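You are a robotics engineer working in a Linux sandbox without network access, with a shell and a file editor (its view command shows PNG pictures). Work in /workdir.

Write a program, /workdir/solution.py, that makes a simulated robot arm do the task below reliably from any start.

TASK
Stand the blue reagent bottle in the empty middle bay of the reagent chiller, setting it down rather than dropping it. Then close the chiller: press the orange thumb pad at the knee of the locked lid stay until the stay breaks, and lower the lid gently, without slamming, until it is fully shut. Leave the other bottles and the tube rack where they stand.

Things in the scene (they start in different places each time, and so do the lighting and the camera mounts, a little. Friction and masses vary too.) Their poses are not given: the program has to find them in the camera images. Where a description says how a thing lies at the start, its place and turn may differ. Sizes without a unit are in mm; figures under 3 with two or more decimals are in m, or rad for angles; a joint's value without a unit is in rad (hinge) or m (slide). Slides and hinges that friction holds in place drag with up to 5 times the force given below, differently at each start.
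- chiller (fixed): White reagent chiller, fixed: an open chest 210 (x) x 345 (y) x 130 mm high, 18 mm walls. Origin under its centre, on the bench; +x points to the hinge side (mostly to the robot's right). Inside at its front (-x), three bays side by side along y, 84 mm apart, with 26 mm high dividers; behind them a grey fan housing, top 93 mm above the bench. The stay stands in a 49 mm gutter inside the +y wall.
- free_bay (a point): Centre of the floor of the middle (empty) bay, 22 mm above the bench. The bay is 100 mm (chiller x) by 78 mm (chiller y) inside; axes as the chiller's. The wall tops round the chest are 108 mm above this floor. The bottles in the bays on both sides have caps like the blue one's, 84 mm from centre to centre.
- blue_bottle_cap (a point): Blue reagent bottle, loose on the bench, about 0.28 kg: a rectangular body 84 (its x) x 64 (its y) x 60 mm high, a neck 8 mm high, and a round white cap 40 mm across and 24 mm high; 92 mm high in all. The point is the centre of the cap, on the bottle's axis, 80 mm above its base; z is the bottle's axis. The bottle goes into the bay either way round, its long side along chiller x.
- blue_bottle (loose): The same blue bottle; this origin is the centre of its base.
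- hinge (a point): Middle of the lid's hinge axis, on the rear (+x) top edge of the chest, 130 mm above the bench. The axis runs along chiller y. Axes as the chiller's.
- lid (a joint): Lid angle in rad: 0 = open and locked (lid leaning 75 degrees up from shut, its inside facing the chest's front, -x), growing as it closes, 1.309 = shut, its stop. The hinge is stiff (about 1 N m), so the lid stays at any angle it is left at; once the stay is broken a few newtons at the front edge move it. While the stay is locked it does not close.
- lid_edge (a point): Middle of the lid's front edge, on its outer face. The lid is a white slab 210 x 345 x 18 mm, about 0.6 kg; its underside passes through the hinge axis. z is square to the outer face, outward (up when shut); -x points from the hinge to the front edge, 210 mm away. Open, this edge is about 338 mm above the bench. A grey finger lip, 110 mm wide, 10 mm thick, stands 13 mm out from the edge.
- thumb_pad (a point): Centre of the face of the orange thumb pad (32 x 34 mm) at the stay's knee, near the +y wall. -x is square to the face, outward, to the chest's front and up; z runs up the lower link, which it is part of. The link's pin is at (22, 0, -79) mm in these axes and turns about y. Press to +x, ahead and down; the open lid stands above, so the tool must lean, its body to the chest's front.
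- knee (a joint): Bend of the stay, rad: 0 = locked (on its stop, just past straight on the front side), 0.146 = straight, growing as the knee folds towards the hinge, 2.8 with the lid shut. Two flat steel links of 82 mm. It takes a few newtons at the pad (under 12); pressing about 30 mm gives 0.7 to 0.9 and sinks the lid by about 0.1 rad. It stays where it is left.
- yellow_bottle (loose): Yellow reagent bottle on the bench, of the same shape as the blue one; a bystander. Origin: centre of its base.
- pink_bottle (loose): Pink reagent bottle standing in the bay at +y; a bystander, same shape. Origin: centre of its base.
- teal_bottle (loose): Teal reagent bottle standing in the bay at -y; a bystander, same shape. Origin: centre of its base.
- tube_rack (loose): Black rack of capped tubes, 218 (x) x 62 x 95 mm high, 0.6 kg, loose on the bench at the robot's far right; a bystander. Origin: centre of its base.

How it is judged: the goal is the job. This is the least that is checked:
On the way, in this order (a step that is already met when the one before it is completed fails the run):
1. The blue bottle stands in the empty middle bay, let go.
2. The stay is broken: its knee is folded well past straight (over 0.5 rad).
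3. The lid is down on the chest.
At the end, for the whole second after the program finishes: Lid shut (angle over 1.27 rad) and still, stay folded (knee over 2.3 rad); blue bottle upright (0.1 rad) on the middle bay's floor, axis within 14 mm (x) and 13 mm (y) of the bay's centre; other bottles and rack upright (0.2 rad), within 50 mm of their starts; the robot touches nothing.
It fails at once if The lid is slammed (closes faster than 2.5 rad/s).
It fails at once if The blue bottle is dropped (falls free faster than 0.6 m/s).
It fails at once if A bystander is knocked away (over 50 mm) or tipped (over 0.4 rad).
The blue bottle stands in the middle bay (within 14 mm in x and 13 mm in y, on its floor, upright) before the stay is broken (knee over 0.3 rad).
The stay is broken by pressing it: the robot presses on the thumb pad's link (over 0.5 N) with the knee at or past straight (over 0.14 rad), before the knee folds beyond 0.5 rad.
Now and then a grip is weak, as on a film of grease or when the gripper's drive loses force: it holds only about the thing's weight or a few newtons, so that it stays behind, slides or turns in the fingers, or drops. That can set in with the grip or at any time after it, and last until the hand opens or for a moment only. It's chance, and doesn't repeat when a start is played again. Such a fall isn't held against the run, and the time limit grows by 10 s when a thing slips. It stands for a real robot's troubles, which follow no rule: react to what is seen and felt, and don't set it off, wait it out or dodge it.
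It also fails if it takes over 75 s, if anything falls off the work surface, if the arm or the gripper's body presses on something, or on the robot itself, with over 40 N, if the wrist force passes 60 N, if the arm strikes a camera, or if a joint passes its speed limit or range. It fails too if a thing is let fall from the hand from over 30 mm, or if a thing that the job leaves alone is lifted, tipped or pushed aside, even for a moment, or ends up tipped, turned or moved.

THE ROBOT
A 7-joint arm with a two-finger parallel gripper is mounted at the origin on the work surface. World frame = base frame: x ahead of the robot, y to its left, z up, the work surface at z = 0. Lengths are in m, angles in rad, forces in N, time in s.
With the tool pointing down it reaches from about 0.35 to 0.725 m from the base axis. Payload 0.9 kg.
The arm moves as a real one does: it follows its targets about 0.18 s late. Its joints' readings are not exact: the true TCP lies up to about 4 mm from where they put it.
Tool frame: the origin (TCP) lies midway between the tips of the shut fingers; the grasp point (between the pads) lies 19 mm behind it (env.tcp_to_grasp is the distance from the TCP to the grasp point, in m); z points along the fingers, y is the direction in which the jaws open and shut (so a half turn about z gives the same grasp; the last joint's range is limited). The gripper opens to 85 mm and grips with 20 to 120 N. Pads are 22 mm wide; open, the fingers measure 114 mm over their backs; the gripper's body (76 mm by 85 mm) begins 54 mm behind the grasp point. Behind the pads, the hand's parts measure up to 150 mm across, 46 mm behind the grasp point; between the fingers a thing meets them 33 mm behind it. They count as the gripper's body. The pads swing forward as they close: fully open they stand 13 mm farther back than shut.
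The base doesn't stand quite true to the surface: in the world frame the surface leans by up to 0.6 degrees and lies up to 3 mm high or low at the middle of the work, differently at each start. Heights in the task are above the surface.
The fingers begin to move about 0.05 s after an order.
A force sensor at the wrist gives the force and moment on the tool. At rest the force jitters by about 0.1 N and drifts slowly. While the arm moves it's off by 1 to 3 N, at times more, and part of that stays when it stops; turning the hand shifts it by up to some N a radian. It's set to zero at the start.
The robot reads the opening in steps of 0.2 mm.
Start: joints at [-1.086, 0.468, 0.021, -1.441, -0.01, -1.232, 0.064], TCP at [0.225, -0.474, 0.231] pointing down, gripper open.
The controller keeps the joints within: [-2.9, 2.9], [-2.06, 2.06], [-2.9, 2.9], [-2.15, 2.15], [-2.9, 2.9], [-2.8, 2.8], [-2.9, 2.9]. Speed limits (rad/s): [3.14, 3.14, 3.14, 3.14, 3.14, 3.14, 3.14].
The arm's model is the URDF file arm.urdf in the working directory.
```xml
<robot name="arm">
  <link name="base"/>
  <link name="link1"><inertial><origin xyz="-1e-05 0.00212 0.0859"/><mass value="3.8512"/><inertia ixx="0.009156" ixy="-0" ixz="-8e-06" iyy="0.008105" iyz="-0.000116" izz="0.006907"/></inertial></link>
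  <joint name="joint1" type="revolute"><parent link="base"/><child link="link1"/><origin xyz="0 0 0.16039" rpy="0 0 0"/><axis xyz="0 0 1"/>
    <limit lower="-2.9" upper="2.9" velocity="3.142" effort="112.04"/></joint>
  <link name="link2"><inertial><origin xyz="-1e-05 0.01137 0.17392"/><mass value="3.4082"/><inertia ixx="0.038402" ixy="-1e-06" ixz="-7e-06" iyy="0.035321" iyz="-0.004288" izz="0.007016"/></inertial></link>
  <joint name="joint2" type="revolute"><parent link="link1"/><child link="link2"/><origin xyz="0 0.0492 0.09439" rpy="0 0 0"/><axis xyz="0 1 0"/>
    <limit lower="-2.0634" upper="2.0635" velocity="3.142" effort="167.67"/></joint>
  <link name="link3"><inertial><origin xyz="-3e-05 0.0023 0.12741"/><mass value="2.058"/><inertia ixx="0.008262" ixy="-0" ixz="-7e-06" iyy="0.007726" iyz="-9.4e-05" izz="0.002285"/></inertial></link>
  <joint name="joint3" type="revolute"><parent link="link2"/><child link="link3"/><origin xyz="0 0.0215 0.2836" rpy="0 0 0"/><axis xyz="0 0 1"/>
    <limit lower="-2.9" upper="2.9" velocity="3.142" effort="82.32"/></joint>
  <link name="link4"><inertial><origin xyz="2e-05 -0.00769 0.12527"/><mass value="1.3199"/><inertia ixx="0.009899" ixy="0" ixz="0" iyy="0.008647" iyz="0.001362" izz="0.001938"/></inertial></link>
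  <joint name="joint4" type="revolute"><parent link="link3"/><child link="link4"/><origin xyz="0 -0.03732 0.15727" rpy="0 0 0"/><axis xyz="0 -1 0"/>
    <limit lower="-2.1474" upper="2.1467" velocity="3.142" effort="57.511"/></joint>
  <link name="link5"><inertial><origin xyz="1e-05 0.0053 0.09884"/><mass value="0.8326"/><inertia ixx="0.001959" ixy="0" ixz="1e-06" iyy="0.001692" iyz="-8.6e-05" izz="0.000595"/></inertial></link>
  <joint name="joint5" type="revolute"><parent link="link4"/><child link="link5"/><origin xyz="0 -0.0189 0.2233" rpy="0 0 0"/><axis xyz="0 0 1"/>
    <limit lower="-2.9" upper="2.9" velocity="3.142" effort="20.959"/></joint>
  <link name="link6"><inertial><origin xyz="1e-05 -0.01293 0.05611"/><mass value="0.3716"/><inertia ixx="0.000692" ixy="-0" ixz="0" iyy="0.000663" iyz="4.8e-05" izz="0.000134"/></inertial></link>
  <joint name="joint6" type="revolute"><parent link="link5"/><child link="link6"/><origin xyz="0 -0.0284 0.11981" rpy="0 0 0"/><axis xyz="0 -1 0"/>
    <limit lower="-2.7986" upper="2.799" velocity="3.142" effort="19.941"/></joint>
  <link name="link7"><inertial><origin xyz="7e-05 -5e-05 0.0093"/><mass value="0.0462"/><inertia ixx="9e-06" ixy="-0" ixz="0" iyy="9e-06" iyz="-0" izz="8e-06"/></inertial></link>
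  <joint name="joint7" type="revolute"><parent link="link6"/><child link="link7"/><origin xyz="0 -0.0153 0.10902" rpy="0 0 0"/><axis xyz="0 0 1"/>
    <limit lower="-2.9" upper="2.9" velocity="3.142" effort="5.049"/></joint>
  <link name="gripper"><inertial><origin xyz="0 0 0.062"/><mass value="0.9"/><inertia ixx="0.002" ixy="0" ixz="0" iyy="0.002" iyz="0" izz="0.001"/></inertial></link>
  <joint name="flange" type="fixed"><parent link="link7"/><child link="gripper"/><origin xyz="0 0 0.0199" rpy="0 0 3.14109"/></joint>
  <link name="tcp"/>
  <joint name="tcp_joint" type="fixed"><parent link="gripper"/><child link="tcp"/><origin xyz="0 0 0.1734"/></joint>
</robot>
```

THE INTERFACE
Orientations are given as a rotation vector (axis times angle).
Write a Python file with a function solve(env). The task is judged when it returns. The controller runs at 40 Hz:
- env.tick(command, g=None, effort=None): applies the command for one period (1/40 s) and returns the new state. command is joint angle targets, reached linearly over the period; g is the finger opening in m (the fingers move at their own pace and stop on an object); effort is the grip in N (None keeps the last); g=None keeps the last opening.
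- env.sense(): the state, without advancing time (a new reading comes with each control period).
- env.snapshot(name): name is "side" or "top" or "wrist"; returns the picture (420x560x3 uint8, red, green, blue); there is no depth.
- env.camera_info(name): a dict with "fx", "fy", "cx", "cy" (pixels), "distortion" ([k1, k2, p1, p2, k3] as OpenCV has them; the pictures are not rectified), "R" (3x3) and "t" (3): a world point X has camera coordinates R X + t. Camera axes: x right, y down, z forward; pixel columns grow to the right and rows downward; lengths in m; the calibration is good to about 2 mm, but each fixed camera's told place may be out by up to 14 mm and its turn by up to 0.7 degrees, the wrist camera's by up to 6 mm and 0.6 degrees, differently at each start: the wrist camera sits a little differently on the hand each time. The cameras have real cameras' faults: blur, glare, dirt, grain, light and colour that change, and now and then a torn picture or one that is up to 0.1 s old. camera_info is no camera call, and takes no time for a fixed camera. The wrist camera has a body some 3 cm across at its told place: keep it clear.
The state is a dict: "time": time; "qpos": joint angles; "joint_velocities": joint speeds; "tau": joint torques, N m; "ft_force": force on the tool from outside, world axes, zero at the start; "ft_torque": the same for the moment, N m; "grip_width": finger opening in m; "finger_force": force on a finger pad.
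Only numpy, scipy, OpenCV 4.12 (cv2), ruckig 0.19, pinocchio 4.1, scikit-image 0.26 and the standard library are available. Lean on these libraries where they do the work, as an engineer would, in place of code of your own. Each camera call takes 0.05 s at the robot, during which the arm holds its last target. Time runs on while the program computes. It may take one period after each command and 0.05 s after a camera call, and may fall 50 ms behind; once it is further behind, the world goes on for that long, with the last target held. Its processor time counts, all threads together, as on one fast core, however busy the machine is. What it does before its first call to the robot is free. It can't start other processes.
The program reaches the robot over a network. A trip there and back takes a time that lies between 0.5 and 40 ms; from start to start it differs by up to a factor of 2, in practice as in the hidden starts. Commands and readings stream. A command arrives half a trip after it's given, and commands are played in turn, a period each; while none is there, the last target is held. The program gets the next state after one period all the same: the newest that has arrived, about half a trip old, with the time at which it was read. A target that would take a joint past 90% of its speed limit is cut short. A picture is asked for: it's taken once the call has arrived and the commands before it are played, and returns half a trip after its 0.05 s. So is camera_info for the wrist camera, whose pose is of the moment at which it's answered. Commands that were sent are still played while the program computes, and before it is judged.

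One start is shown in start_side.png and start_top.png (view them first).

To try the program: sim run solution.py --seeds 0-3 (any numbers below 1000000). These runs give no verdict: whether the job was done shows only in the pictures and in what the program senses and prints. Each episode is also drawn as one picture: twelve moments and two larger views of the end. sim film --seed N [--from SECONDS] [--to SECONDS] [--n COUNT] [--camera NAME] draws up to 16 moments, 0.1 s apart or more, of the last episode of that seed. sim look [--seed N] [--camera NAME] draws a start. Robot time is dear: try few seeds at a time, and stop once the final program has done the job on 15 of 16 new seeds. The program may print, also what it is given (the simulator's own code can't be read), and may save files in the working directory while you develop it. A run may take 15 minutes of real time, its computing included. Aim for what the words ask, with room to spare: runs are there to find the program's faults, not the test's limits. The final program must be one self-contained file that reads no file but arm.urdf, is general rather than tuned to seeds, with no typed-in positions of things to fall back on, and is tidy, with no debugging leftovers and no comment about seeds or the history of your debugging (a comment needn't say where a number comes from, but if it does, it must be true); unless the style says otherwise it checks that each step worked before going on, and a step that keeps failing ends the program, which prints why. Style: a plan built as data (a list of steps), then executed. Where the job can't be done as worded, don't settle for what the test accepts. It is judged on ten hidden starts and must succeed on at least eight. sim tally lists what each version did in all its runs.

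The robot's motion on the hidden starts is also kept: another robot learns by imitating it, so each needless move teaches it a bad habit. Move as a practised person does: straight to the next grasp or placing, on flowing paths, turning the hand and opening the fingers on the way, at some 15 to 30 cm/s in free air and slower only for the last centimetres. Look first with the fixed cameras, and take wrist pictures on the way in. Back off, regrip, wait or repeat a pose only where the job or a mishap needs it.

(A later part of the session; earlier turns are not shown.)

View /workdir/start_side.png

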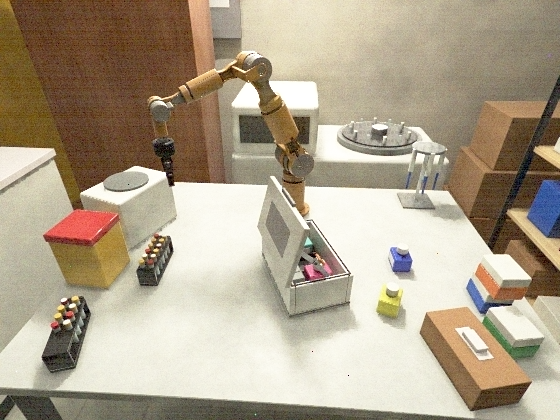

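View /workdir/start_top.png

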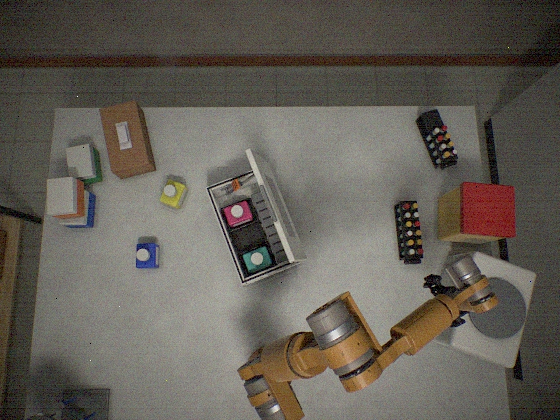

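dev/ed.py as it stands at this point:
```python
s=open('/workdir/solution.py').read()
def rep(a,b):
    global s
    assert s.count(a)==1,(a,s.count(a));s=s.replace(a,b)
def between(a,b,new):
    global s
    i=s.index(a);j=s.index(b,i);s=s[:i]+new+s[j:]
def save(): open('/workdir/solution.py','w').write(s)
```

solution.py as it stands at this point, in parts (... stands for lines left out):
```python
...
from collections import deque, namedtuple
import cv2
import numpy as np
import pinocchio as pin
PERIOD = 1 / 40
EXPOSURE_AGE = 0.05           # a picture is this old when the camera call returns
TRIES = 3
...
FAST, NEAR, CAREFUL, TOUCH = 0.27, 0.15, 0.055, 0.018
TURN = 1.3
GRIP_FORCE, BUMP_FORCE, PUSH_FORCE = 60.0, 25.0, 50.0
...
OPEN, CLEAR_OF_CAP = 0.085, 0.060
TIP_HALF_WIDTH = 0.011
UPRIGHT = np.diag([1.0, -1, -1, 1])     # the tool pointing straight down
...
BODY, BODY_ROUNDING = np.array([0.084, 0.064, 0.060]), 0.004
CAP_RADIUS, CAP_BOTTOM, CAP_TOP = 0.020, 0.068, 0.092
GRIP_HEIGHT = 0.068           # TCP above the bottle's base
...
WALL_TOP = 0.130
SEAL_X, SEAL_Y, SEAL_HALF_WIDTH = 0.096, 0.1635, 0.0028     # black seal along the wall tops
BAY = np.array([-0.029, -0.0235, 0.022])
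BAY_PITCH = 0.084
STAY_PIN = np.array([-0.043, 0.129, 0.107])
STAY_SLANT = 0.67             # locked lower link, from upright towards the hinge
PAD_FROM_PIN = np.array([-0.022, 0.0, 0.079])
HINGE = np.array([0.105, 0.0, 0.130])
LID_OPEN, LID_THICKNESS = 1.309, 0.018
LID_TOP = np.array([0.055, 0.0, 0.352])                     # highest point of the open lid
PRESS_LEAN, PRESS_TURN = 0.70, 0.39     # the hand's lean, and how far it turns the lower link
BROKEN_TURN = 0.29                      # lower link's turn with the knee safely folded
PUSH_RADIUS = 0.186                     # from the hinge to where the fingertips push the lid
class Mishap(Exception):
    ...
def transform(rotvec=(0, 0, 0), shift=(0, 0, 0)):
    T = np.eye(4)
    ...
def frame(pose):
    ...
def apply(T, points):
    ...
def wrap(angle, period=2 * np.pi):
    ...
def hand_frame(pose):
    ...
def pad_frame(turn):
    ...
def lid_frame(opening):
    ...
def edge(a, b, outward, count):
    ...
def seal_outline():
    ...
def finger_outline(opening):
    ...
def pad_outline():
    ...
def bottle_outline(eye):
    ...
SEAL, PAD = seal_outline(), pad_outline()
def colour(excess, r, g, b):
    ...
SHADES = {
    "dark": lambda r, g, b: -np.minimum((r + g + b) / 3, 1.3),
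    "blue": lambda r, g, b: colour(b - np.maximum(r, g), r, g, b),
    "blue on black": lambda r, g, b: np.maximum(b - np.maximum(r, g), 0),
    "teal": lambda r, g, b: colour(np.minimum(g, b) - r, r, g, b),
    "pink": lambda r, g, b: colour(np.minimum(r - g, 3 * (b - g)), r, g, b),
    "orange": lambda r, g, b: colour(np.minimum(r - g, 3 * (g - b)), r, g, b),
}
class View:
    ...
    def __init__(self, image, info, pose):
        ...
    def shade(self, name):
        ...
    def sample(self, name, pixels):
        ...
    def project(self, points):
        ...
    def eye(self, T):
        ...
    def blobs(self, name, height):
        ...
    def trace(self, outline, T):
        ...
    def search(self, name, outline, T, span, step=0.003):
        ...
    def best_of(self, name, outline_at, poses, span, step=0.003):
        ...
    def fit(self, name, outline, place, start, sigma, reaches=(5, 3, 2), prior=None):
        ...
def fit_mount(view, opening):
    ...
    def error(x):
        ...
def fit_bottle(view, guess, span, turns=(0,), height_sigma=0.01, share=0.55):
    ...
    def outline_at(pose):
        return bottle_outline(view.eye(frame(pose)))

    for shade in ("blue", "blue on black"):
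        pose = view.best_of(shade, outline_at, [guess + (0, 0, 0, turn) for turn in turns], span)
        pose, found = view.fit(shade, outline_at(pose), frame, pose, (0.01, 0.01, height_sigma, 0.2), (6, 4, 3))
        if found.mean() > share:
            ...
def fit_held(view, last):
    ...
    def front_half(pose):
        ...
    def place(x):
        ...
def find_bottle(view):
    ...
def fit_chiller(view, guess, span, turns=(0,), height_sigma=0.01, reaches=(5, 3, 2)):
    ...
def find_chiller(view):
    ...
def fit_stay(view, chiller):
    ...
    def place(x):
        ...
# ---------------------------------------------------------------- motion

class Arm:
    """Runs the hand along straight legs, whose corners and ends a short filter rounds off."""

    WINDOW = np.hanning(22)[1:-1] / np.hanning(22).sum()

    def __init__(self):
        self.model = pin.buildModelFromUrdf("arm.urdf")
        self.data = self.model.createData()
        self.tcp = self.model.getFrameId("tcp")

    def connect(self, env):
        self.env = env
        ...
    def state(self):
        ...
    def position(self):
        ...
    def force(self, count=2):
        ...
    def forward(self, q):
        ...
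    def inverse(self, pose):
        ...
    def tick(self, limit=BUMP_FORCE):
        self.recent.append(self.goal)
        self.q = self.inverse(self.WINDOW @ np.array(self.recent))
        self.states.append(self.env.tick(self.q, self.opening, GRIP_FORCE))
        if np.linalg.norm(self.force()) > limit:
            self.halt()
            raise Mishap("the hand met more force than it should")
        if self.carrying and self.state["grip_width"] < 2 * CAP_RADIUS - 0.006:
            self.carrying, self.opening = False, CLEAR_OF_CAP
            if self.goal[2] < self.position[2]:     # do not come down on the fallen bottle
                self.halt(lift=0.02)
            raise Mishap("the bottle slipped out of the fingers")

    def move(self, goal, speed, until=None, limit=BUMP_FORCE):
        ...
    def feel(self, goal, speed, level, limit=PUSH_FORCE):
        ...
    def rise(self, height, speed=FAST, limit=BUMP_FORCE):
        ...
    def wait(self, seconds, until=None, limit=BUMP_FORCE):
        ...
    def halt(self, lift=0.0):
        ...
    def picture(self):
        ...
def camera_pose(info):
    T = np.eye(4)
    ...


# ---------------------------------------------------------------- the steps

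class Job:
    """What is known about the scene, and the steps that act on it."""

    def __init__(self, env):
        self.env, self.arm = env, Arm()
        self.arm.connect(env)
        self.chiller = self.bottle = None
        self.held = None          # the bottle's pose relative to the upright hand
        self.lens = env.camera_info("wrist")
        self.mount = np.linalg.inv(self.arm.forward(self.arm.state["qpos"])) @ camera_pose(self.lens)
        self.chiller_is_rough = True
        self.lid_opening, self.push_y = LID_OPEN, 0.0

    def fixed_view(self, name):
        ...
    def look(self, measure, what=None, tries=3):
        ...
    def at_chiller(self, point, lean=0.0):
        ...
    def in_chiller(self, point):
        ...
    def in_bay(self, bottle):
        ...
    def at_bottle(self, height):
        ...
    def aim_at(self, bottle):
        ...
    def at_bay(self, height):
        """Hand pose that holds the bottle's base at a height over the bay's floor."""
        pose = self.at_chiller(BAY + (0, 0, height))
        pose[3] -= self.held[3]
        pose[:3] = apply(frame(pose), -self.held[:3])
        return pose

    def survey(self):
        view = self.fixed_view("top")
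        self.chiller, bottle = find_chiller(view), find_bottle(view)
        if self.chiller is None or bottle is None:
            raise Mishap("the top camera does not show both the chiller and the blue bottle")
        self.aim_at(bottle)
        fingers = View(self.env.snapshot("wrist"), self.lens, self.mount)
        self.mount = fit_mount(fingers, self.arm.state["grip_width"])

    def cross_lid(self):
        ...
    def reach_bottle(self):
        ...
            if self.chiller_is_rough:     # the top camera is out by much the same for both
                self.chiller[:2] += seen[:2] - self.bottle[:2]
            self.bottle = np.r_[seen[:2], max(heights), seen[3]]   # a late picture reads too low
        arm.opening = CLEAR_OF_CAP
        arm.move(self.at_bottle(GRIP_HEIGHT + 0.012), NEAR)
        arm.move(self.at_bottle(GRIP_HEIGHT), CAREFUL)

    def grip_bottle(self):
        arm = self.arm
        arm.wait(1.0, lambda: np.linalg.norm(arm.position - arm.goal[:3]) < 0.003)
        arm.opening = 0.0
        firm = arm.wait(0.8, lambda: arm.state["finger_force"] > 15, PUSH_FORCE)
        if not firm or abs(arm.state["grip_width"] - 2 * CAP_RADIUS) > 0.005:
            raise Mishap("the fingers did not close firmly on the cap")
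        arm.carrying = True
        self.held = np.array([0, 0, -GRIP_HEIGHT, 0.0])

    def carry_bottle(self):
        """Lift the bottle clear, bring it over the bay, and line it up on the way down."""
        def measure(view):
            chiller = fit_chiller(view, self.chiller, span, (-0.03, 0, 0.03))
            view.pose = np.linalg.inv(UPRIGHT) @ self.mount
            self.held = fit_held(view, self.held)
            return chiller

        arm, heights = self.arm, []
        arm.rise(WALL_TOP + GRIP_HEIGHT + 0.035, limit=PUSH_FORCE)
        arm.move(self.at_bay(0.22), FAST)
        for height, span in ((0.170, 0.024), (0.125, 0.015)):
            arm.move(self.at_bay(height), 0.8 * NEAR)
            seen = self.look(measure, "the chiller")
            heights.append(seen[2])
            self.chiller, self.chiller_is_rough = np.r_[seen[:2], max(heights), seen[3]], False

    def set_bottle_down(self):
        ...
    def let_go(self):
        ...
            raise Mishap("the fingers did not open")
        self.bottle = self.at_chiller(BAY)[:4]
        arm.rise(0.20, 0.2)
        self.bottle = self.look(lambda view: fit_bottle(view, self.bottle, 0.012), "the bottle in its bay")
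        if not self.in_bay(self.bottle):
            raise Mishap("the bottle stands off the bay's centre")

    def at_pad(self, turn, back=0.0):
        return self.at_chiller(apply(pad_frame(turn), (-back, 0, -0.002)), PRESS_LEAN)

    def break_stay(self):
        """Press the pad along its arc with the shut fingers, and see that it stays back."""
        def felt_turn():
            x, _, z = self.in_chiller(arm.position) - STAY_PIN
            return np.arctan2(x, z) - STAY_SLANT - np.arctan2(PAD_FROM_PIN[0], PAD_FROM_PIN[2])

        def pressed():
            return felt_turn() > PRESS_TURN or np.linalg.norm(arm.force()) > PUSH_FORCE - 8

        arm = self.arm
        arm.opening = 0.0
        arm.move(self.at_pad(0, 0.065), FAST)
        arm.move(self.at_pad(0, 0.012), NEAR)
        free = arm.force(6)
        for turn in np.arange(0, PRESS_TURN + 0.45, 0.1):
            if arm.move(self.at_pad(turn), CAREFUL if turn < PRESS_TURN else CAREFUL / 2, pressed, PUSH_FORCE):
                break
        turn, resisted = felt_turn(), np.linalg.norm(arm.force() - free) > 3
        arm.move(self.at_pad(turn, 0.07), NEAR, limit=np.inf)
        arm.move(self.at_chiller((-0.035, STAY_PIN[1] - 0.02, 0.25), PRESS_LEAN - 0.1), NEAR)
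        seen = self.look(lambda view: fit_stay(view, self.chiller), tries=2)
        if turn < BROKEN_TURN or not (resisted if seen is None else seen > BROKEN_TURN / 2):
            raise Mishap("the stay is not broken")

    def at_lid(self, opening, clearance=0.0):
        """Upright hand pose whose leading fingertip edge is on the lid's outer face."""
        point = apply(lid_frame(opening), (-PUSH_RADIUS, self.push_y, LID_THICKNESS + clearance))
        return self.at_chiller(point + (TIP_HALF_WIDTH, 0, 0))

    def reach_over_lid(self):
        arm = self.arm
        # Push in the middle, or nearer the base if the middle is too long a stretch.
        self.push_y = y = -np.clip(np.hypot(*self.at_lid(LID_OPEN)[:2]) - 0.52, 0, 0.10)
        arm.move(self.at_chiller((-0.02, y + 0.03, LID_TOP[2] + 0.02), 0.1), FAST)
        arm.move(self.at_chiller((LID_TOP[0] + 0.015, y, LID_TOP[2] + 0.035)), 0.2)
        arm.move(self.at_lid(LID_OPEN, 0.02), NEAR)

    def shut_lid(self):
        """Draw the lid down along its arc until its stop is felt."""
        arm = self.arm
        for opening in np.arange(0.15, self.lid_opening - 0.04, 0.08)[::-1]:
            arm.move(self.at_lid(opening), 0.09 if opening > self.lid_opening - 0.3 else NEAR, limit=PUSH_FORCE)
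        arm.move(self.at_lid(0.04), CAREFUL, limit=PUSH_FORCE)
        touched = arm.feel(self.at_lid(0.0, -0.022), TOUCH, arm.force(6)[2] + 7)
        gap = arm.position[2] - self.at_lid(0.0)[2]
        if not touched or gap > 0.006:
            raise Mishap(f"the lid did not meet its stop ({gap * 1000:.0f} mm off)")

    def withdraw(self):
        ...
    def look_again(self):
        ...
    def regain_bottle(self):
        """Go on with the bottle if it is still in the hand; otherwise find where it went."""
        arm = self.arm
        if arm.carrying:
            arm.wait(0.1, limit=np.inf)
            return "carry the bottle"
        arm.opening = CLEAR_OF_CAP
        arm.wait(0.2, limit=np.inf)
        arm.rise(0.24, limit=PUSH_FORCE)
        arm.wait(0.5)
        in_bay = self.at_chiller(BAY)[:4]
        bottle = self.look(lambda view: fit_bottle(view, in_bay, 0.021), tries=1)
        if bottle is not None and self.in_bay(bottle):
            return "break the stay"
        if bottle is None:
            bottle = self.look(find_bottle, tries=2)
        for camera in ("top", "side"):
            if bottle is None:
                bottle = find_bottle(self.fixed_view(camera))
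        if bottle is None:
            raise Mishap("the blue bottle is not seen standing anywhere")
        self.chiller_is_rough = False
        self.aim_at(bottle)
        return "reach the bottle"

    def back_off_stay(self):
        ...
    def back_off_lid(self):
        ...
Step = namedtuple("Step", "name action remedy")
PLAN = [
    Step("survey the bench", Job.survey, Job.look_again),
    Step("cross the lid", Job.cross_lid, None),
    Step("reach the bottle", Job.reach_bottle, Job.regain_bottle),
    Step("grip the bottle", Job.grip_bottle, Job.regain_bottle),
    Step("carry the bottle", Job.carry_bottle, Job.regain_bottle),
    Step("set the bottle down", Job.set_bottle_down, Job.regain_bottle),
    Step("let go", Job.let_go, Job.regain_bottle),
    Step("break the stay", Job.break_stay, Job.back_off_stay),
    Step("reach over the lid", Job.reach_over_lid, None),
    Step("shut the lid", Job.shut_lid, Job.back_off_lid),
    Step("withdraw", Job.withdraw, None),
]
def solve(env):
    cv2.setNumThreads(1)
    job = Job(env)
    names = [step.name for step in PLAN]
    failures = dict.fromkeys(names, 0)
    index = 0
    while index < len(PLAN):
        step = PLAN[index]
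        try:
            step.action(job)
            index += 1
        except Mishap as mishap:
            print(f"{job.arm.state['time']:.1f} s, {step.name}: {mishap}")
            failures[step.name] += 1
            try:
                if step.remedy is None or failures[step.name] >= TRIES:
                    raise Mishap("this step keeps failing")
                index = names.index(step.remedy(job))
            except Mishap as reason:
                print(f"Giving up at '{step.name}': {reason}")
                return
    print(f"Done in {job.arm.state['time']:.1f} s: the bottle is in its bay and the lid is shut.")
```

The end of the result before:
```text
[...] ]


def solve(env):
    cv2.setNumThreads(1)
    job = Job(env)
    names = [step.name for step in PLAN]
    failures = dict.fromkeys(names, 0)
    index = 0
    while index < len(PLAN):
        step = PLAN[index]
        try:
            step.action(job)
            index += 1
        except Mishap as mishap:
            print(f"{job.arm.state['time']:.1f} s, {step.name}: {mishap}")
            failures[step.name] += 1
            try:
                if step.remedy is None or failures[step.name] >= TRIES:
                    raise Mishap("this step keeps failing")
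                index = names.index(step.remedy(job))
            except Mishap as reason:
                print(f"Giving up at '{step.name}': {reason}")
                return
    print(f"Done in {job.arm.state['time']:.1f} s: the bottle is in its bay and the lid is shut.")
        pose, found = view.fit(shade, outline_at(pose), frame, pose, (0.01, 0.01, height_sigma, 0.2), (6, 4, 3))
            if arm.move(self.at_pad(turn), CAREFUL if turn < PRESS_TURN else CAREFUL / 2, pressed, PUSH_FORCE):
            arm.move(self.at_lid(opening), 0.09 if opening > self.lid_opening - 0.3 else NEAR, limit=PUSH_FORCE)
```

```bash
cd /workdir/dev; python - <<'E'
from ed import *
rep('''    def __init__(self):
        self.model''','''    def __init__(self, env):
        self.env = env
        self.model''')
rep('''getFrameId("tcp")

    def connect(self, env):
        self.env = env
''','''getFrameId("tcp")
''')
rep('''        self.env, self.arm = env, Arm()
        self.arm.connect(env)
''','''        self.env, self.arm = env, Arm(env)
''')
rep("def measure(view):","def measure(view, span):")
rep('self.look(measure, "the chiller")','self.look(lambda view: measure(view, span), "the chiller")')
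rep('''outline_at(pose), frame, pose, (0.01, 0.01, height_sigma, 0.2), (6, 4, 3))''','''outline_at(pose), frame, pose, (0.01, 0.01, height_sigma, 0.2),
                               (6, 4, 3))''')
rep('''            if arm.move(self.at_pad(turn), CAREFUL if turn < PRESS_TURN else CAREFUL / 2, pressed, PUSH_FORCE):''','''            speed = CAREFUL if turn < PRESS_TURN else CAREFUL / 2
            if arm.move(self.at_pad(turn), speed, pressed, PUSH_FORCE):''')
rep('''            arm.move(self.at_lid(opening), 0.09 if opening > self.lid_opening - 0.3 else NEAR, limit=PUSH_FORCE)''','''            meeting = opening > self.lid_opening - 0.3      # meet the lid gently, then sweep it down
            arm.move(self.at_lid(opening), 0.6 * NEAR if meeting else NEAR, limit=PUSH_FORCE)''')
rep('''        in_bay = self.at_chiller(BAY)[:4]
        bottle = self.look(lambda view: fit_bottle(view, in_bay, 0.021), tries=1)
        if bottle is not None and self.in_bay(bottle):
''','''        bottle = self.look(lambda view: fit_bottle(view, self.at_chiller(BAY)[:4], 0.021), tries=1)
        if bottle is not None and self.in_bay(bottle):
            self.bottle = bottle
''')
rep('''    print(f"Done in {job.arm.state['time']:.1f} s: the bottle is in its bay and the lid is shut.")''','''    x, y, _ = 1000 * (job.in_chiller(job.bottle[:3]) - BAY)
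    print(f"Done in {job.arm.state['time']:.1f} s: the bottle stands ({x:.1f}, {y:.1f}) mm from the bay's "
          "centre and the lid is shut.")''')
rep('''                if step.remedy is None or failures[step.name] >= TRIES:
''','''                if step.remedy is None:
                    raise Mishap("there is no safe way to try this step again")
                if failures[step.name] >= TRIES:
''')
rep('''    def survey(self):
''','''    def survey(self):
        """Find the chiller and the bottle from above, and the wrist camera's place on the hand."""
''')
rep('''    def grip_bottle(self):
''','''    def grip_bottle(self):
        """Close on the cap once the hand has arrived."""
''')
rep('''    def reach_over_lid(self):
''','''    def reach_over_lid(self):
        """Bring the shut fingers up over the lid's edge and down behind it."""
''')
rep('''    def at_pad(self, turn, back=0.0):
''','''    def at_pad(self, turn, back=0.0):
        """Leaning hand pose at the pad's face, or some way back from it."""
''')
rep('''        self.recent.append(self.goal)
''','''        """One control period, watching the wrist force and the hold on the bottle."""
        self.recent.append(self.goal)
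''')
save()
E
cd ..; sim run solution.py --seeds 100-107 | grep -v printed:
```

```text
seed 100: ran (21.69 s)
  peaks (forces smoothed over 0.04 s; joint_speed as a share of its limit): {'wrist_N': 33.54, 'joint_speed': 0.44}
    Done in 20.4 s: the bottle stands (0.2, 0.1) mm from the bay's centre and the lid is shut.
seed 101: ran (21.87 s)
  peaks (forces smoothed over 0.04 s; joint_speed as a share of its limit): {'wrist_N': 21.58, 'joint_speed': 0.55}
    Done in 20.6 s: the bottle stands (-1.2, -0.1) mm from the bay's centre and the lid is shut.
seed 102: ran (21.8 s)
  peaks (forces smoothed over 0.04 s; joint_speed as a share of its limit): {'wrist_N': 25.83, 'joint_speed': 0.59}
    Done in 20.5 s: the bottle stands (1.5, 0.0) mm from the bay's centre and the lid is shut.
seed 103: ran (22.07 s)
  peaks (forces smoothed over 0.04 s; joint_speed as a share of its limit): {'wrist_N': 23.16, 'joint_speed': 0.58}
    Done in 20.8 s: the bottle stands (1.6, -0.2) mm from the bay's centre and the lid is shut.
seed 104: ran (21.46 s)
  peaks (forces smoothed over 0.04 s; joint_speed as a share of its limit): {'wrist_N': 32.87, 'joint_speed': 0.34}
    Done in 20.1 s: the bottle stands (-0.0, 0.3) mm from the bay's centre and the lid is shut.
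seed 105: ran (22.08 s)
  peaks (forces smoothed over 0.04 s; joint_speed as a share of its limit): {'wrist_N': 20.33, 'joint_speed': 0.44}
    Done in 20.8 s: the bottle stands (-0.3, 1.1) mm from the bay's centre and the lid is shut.
seed 106: ran (22.26 s)
  peaks (forces smoothed over 0.04 s; joint_speed as a share of its limit): {'wrist_N': 27.8, 'joint_speed': 0.36}
    Done in 20.9 s: the bottle stands (0.8, -0.1) mm from the bay's centre and the lid is shut.
seed 107: ran (21.89 s)
  peaks (forces smoothed over 0.04 s; joint_speed as a share of its limit): {'wrist_N': 25.97, 'joint_speed': 0.6}
    Done in 20.6 s: the bottle stands (0.6, 0.9) mm from the bay's centre and the lid is shut.
seed 100 drawn, picture: /workdir/pics/film_43_100.png
seed 101 drawn, picture: /workdir/pics/film_43_101.png
seed 102 drawn, picture: /workdir/pics/film_43_102.png
seed 103 drawn, picture: /workdir/pics/film_43_103.png
seed 104 drawn, picture: /workdir/pics/film_43_104.png
seed 105 drawn, picture: /workdir/pics/film_43_105.png
seed 106 drawn, picture: /workdir/pics/film_43_106.png
seed 107 drawn, picture: /workdir/pics/film_43_107.png
8 run
```

```bash
cd /workdir; sim run solution.py --seeds 108-115 | grep -v 'printed:\|drawn'; python - <<'E'
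import cv2,glob,numpy as np
for k,r in enumerate((range(100,108),range(108,116))):
    ims=[]
    for s in r:
        f=sorted(glob.glob(f'pics/film_*_{s}.png'))[-1];im=cv2.imread(f)
        a=cv2.resize(im[0:225,0:300][50:200,60:260],(480,360),interpolation=cv2.INTER_CUBIC);b=cv2.resize(im[450:675,900:1200][50:200,60:260],(480,360),interpolation=cv2.INTER_CUBIC)
        cv2.putText(a,str(s),(5,25),0,.8,(0,0,255),2);ims.append(np.hstack([a,b]))
    cv2.imwrite(f'pics/end{k}.png',np.vstack([np.hstack(ims[i:i+2]) for i in range(0,8,2)]))
E
```

View /workdir/pics/end0.png

View /workdir/pics/end1.png

```text
seed 108: ran (22.87 s)
  peaks (forces smoothed over 0.04 s; joint_speed as a share of its limit): {'wrist_N': 26.19, 'joint_speed': 0.53}
    Done in 21.6 s: the bottle stands (-1.2, -0.3) mm from the bay's centre and the lid is shut.
seed 109: ran (22.12 s)
  peaks (forces smoothed over 0.04 s; joint_speed as a share of its limit): {'wrist_N': 23.68, 'joint_speed': 0.37}
    Done in 20.8 s: the bottle stands (-1.4, -0.6) mm from the bay's centre and the lid is shut.
seed 110: ran (21.22 s)
  peaks (forces smoothed over 0.04 s; joint_speed as a share of its limit): {'wrist_N': 21.57, 'joint_speed': 0.43}
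    Done in 19.9 s: the bottle stands (2.0, -0.3) mm from the bay's centre and the lid is shut.
seed 111: ran (23.59 s)
  peaks (forces smoothed over 0.04 s; joint_speed as a share of its limit): {'wrist_N': 21.08, 'joint_speed': 0.39}
    Done in 22.3 s: the bottle stands (-1.3, 0.1) mm from the bay's centre and the lid is shut.
seed 112: ran (22.8 s)
  peaks (forces smoothed over 0.04 s; joint_speed as a share of its limit): {'wrist_N': 21.46, 'joint_speed': 0.4}
    Done in 21.5 s: the bottle stands (-1.1, 0.8) mm from the bay's centre and the lid is shut.
seed 113: ran (22.47 s)
  peaks (forces smoothed over 0.04 s; joint_speed as a share of its limit): {'wrist_N': 20.41, 'joint_speed': 0.5}
    Done in 21.2 s: the bottle stands (-0.2, 0.6) mm from the bay's centre and the lid is shut.
seed 114: ran (22.88 s)
  peaks (forces smoothed over 0.04 s; joint_speed as a share of its limit): {'wrist_N': 30.89, 'joint_speed': 0.46}
    Done in 21.6 s: the bottle stands (1.3, -0.6) mm from the bay's centre and the lid is shut.
seed 115: ran (21.52 s)
  peaks (forces smoothed over 0.04 s; joint_speed as a share of its limit): {'wrist_N': 37.79, 'joint_speed': 0.53}
    Done in 20.2 s: the bottle stands (-0.9, 1.5) mm from the bay's centre and the lid is shut.
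8 run
```

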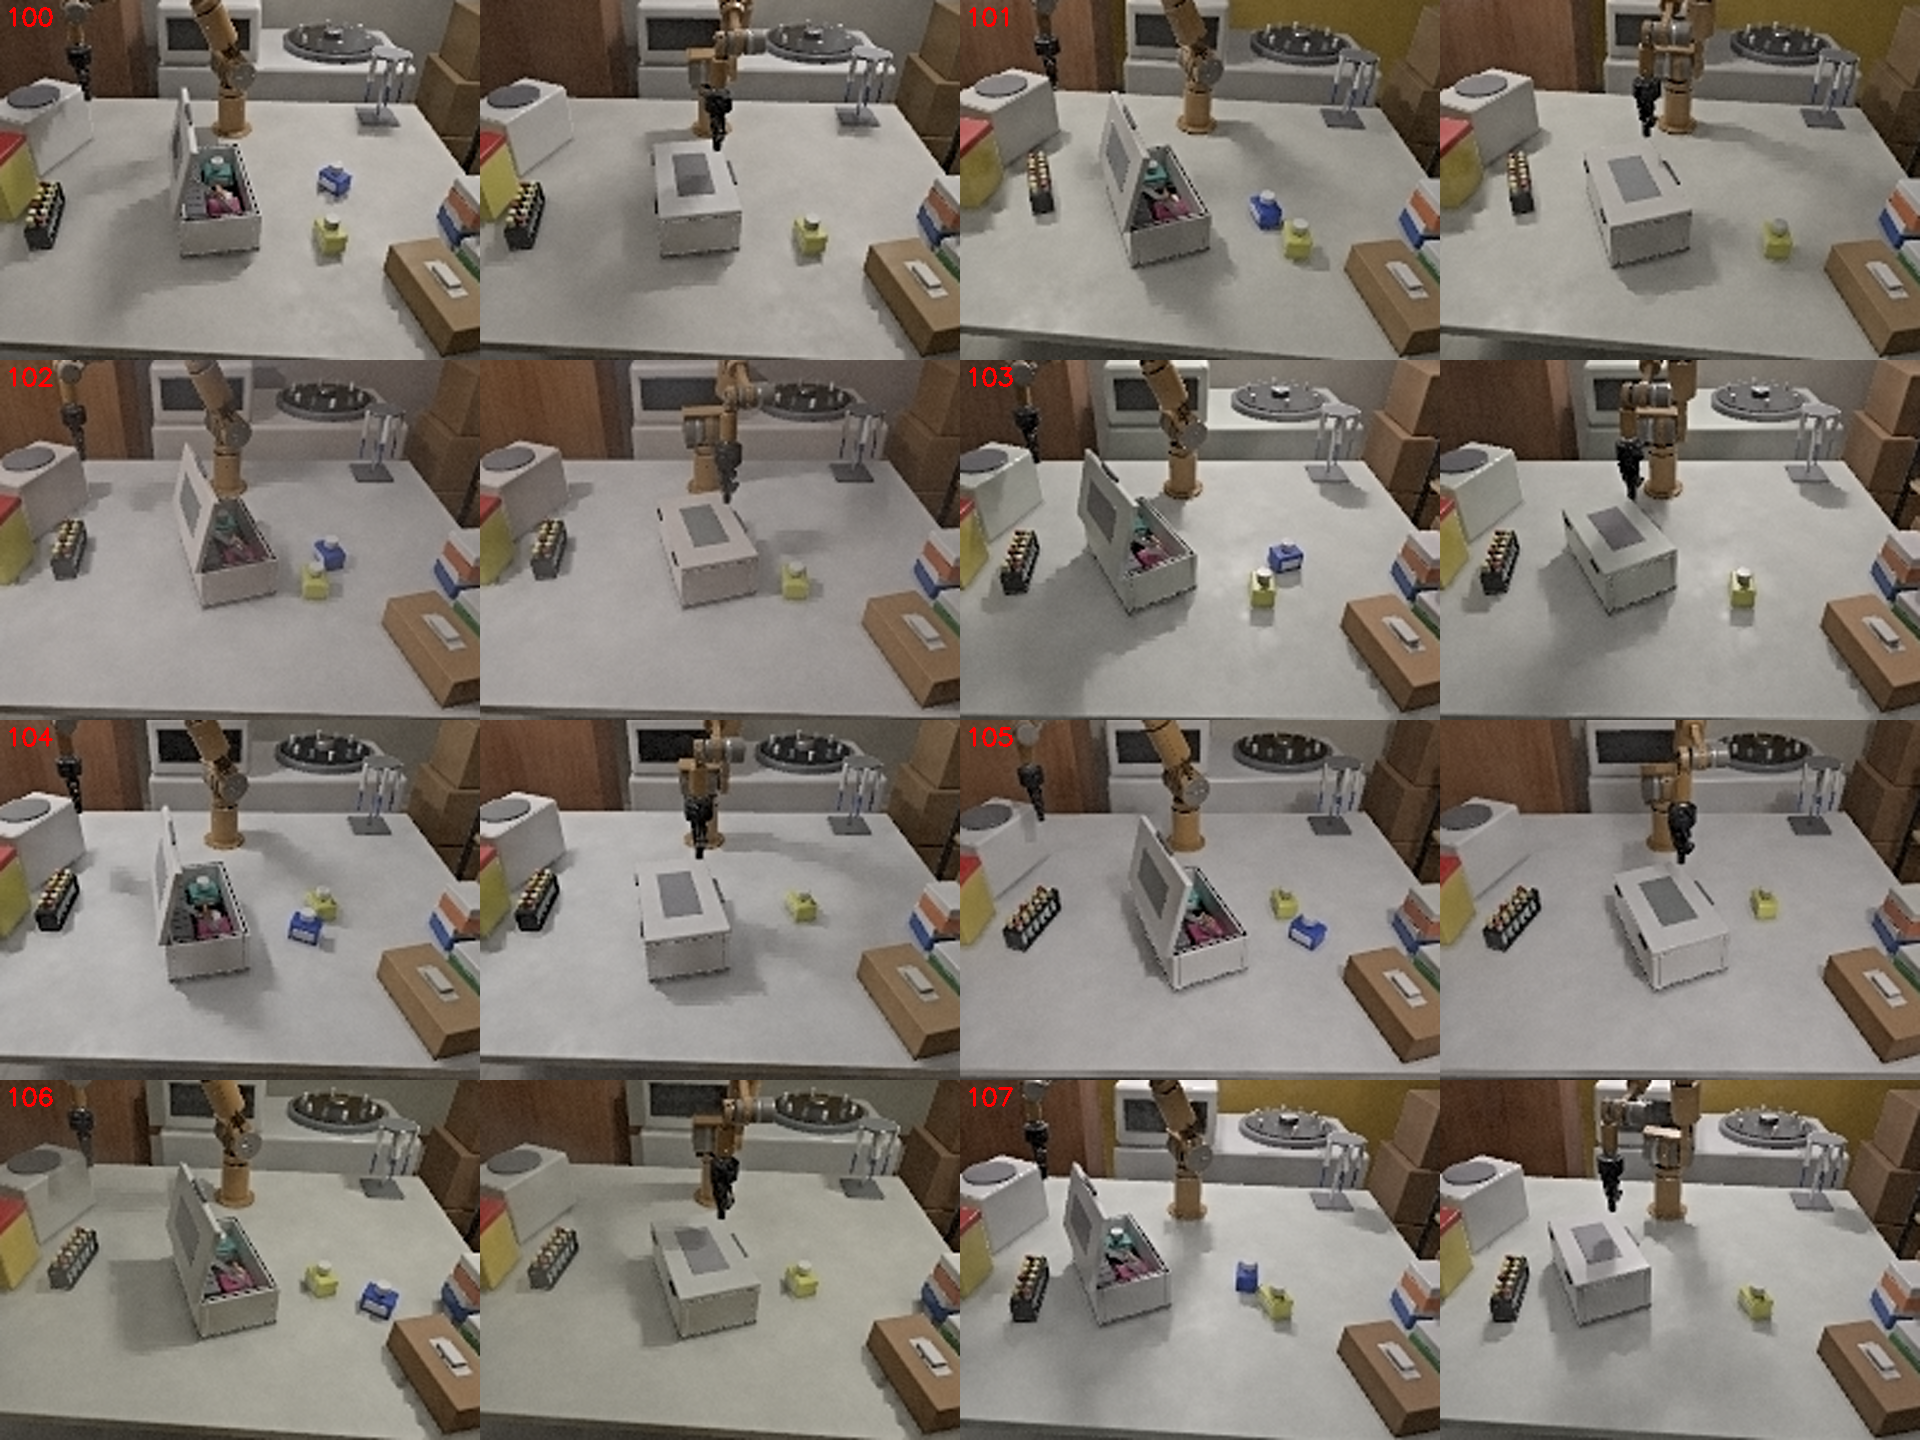

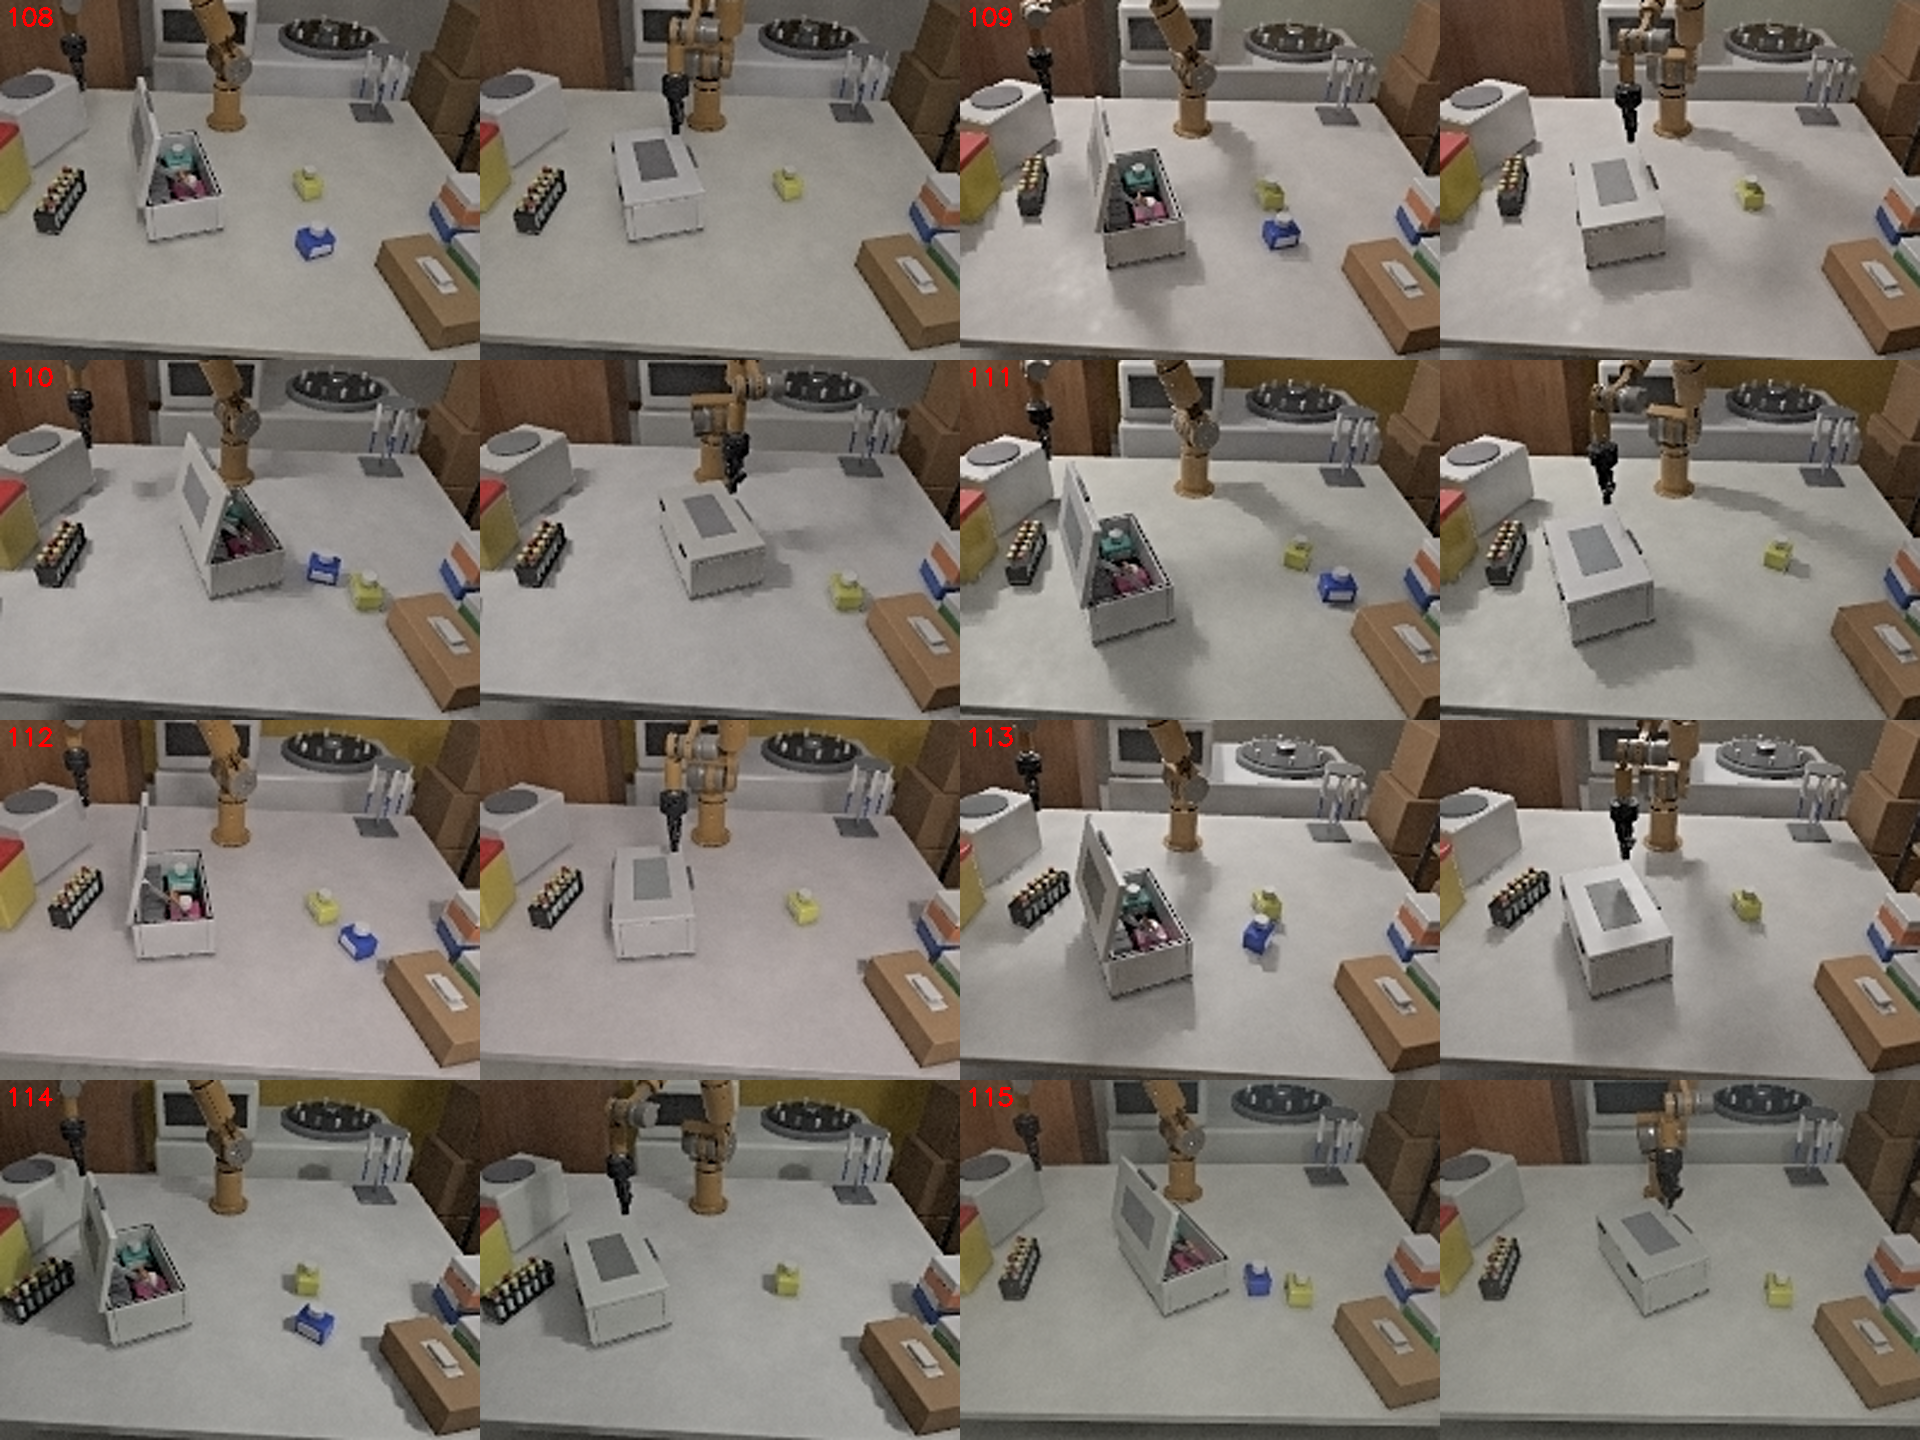

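```bash
cd /workdir; a=$(sim film --seed 114 --from 0.3 --to 3.3 --n 8 | awk '{print $2}'); b=$(sim film --seed 115 --from 9.5 --to 16.5 --n 12 --camera wrist| awk '{print $2}'); python -c "
import cv2,numpy as np
a,b=cv2.imread('$a'),cv2.imread('$b');b=cv2.resize(b,(a.shape[1],b.shape[0]*a.shape[1]//b.shape[1]));cv2.imwrite('pics/a.png',np.vstack([a,b]))"; sim tally; grep -n -i 'seed\|debug' solution.py; wc -l solution.py
```

View /workdir/pics/a.png

```text
version 1, dev/probe.py: 12 runs, on seeds 0-11; peak wrist force 0 N, highest fall 0 mm, largest shift of a thing to be left alone 0 mm
version 2, dev/survey.py: 3 runs, on seeds 0-2; peak wrist force 1 N, highest fall 0 mm, largest shift of a thing to be left alone 0 mm
version 3, dev/logged.py: 1 runs, on seeds 0; peak wrist force 25 N, highest fall 0 mm, largest shift of a thing to be left alone 0 mm
version 4, dev/logged.py: 1 runs, on seeds 0; peak wrist force 24 N, highest fall 0 mm, largest shift of a thing to be left alone 0 mm
version 5, dev/logged.py: 6 runs, on seeds 1-6; peak wrist force 25 N, highest fall 0 mm, largest shift of a thing to be left alone 0 mm
version 6, dev/logged.py: 4 runs, on seeds 7-10; peak wrist force 30 N, highest fall 158 mm, largest shift of a thing to be left alone 0 mm
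version 7, dev/logged.py: 4 runs, on seeds 11-14; peak wrist force 54 N, highest fall 135 mm, largest shift of a thing to be left alone 3 mm
version 8, dev/logged.py: 4 runs, on seeds 15-18; peak wrist force 34 N, highest fall 89 mm, largest shift of a thing to be left alone 0 mm
version 9, solution.py as it stands: 16 runs, on seeds 100-115; peak wrist force 38 N, highest fall 0 mm, largest shift of a thing to be left alone 0 mm
766 solution.py
```

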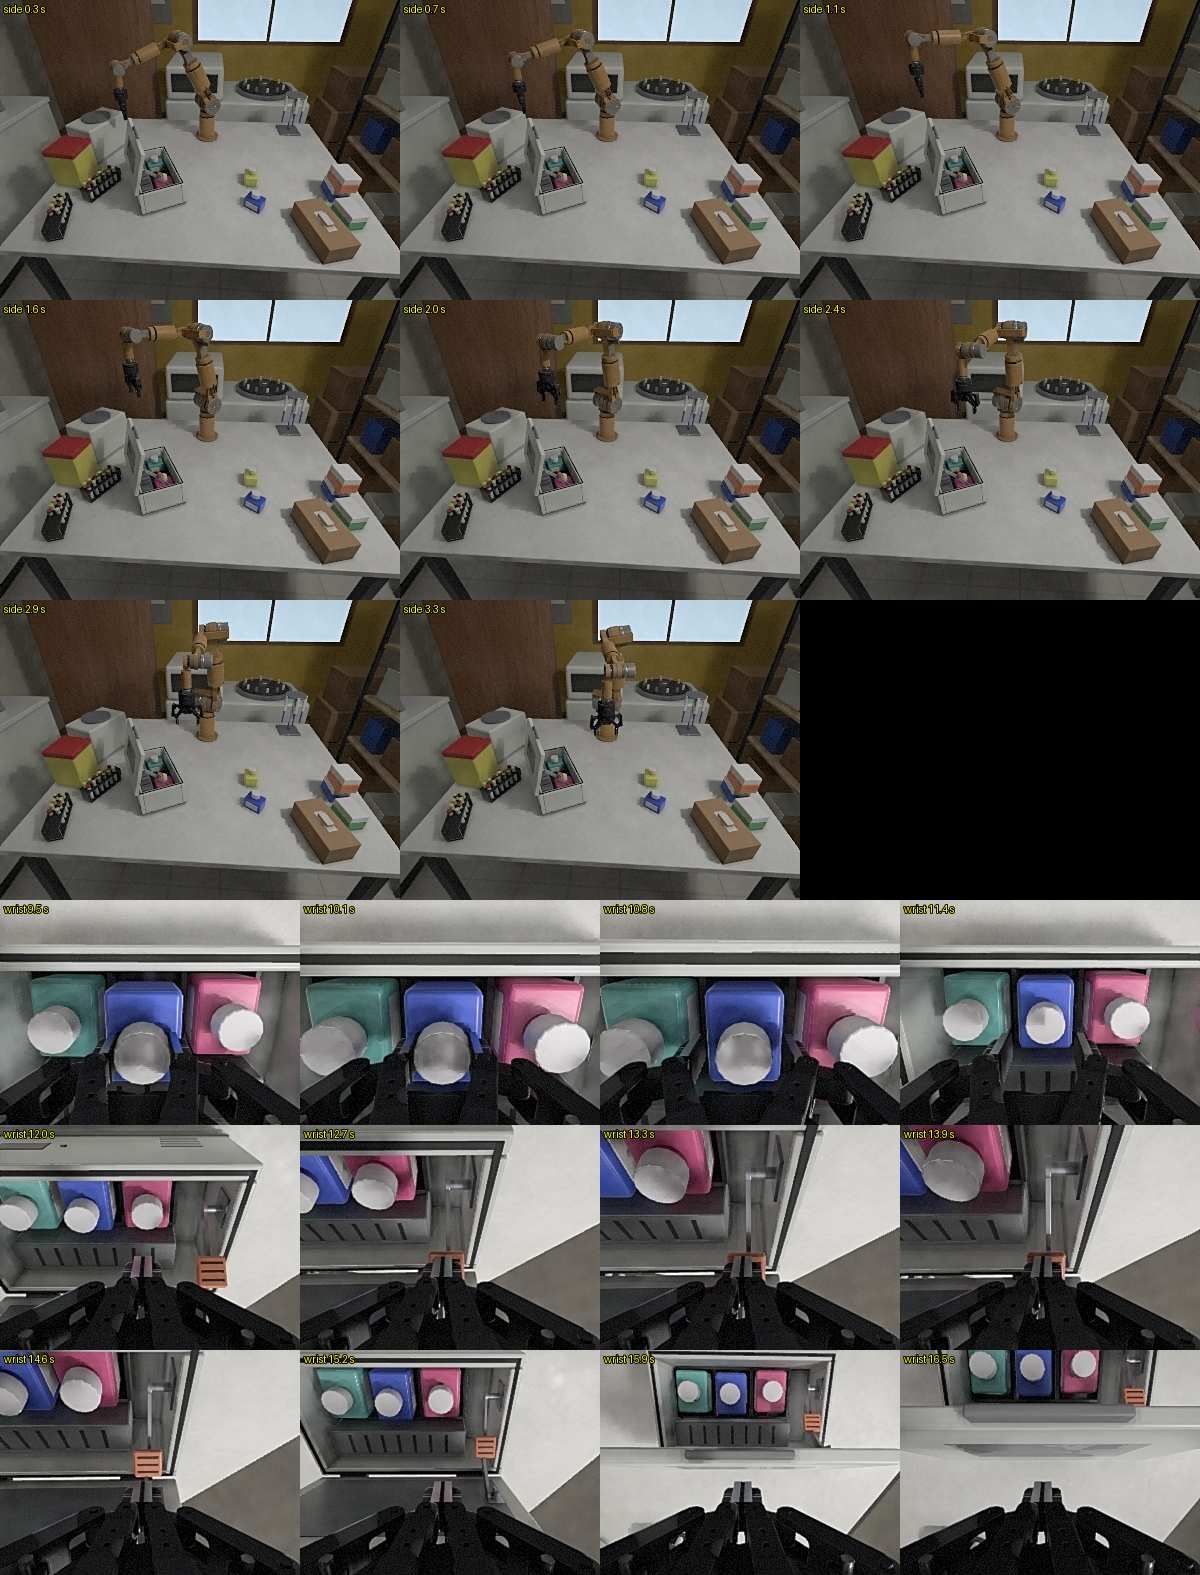

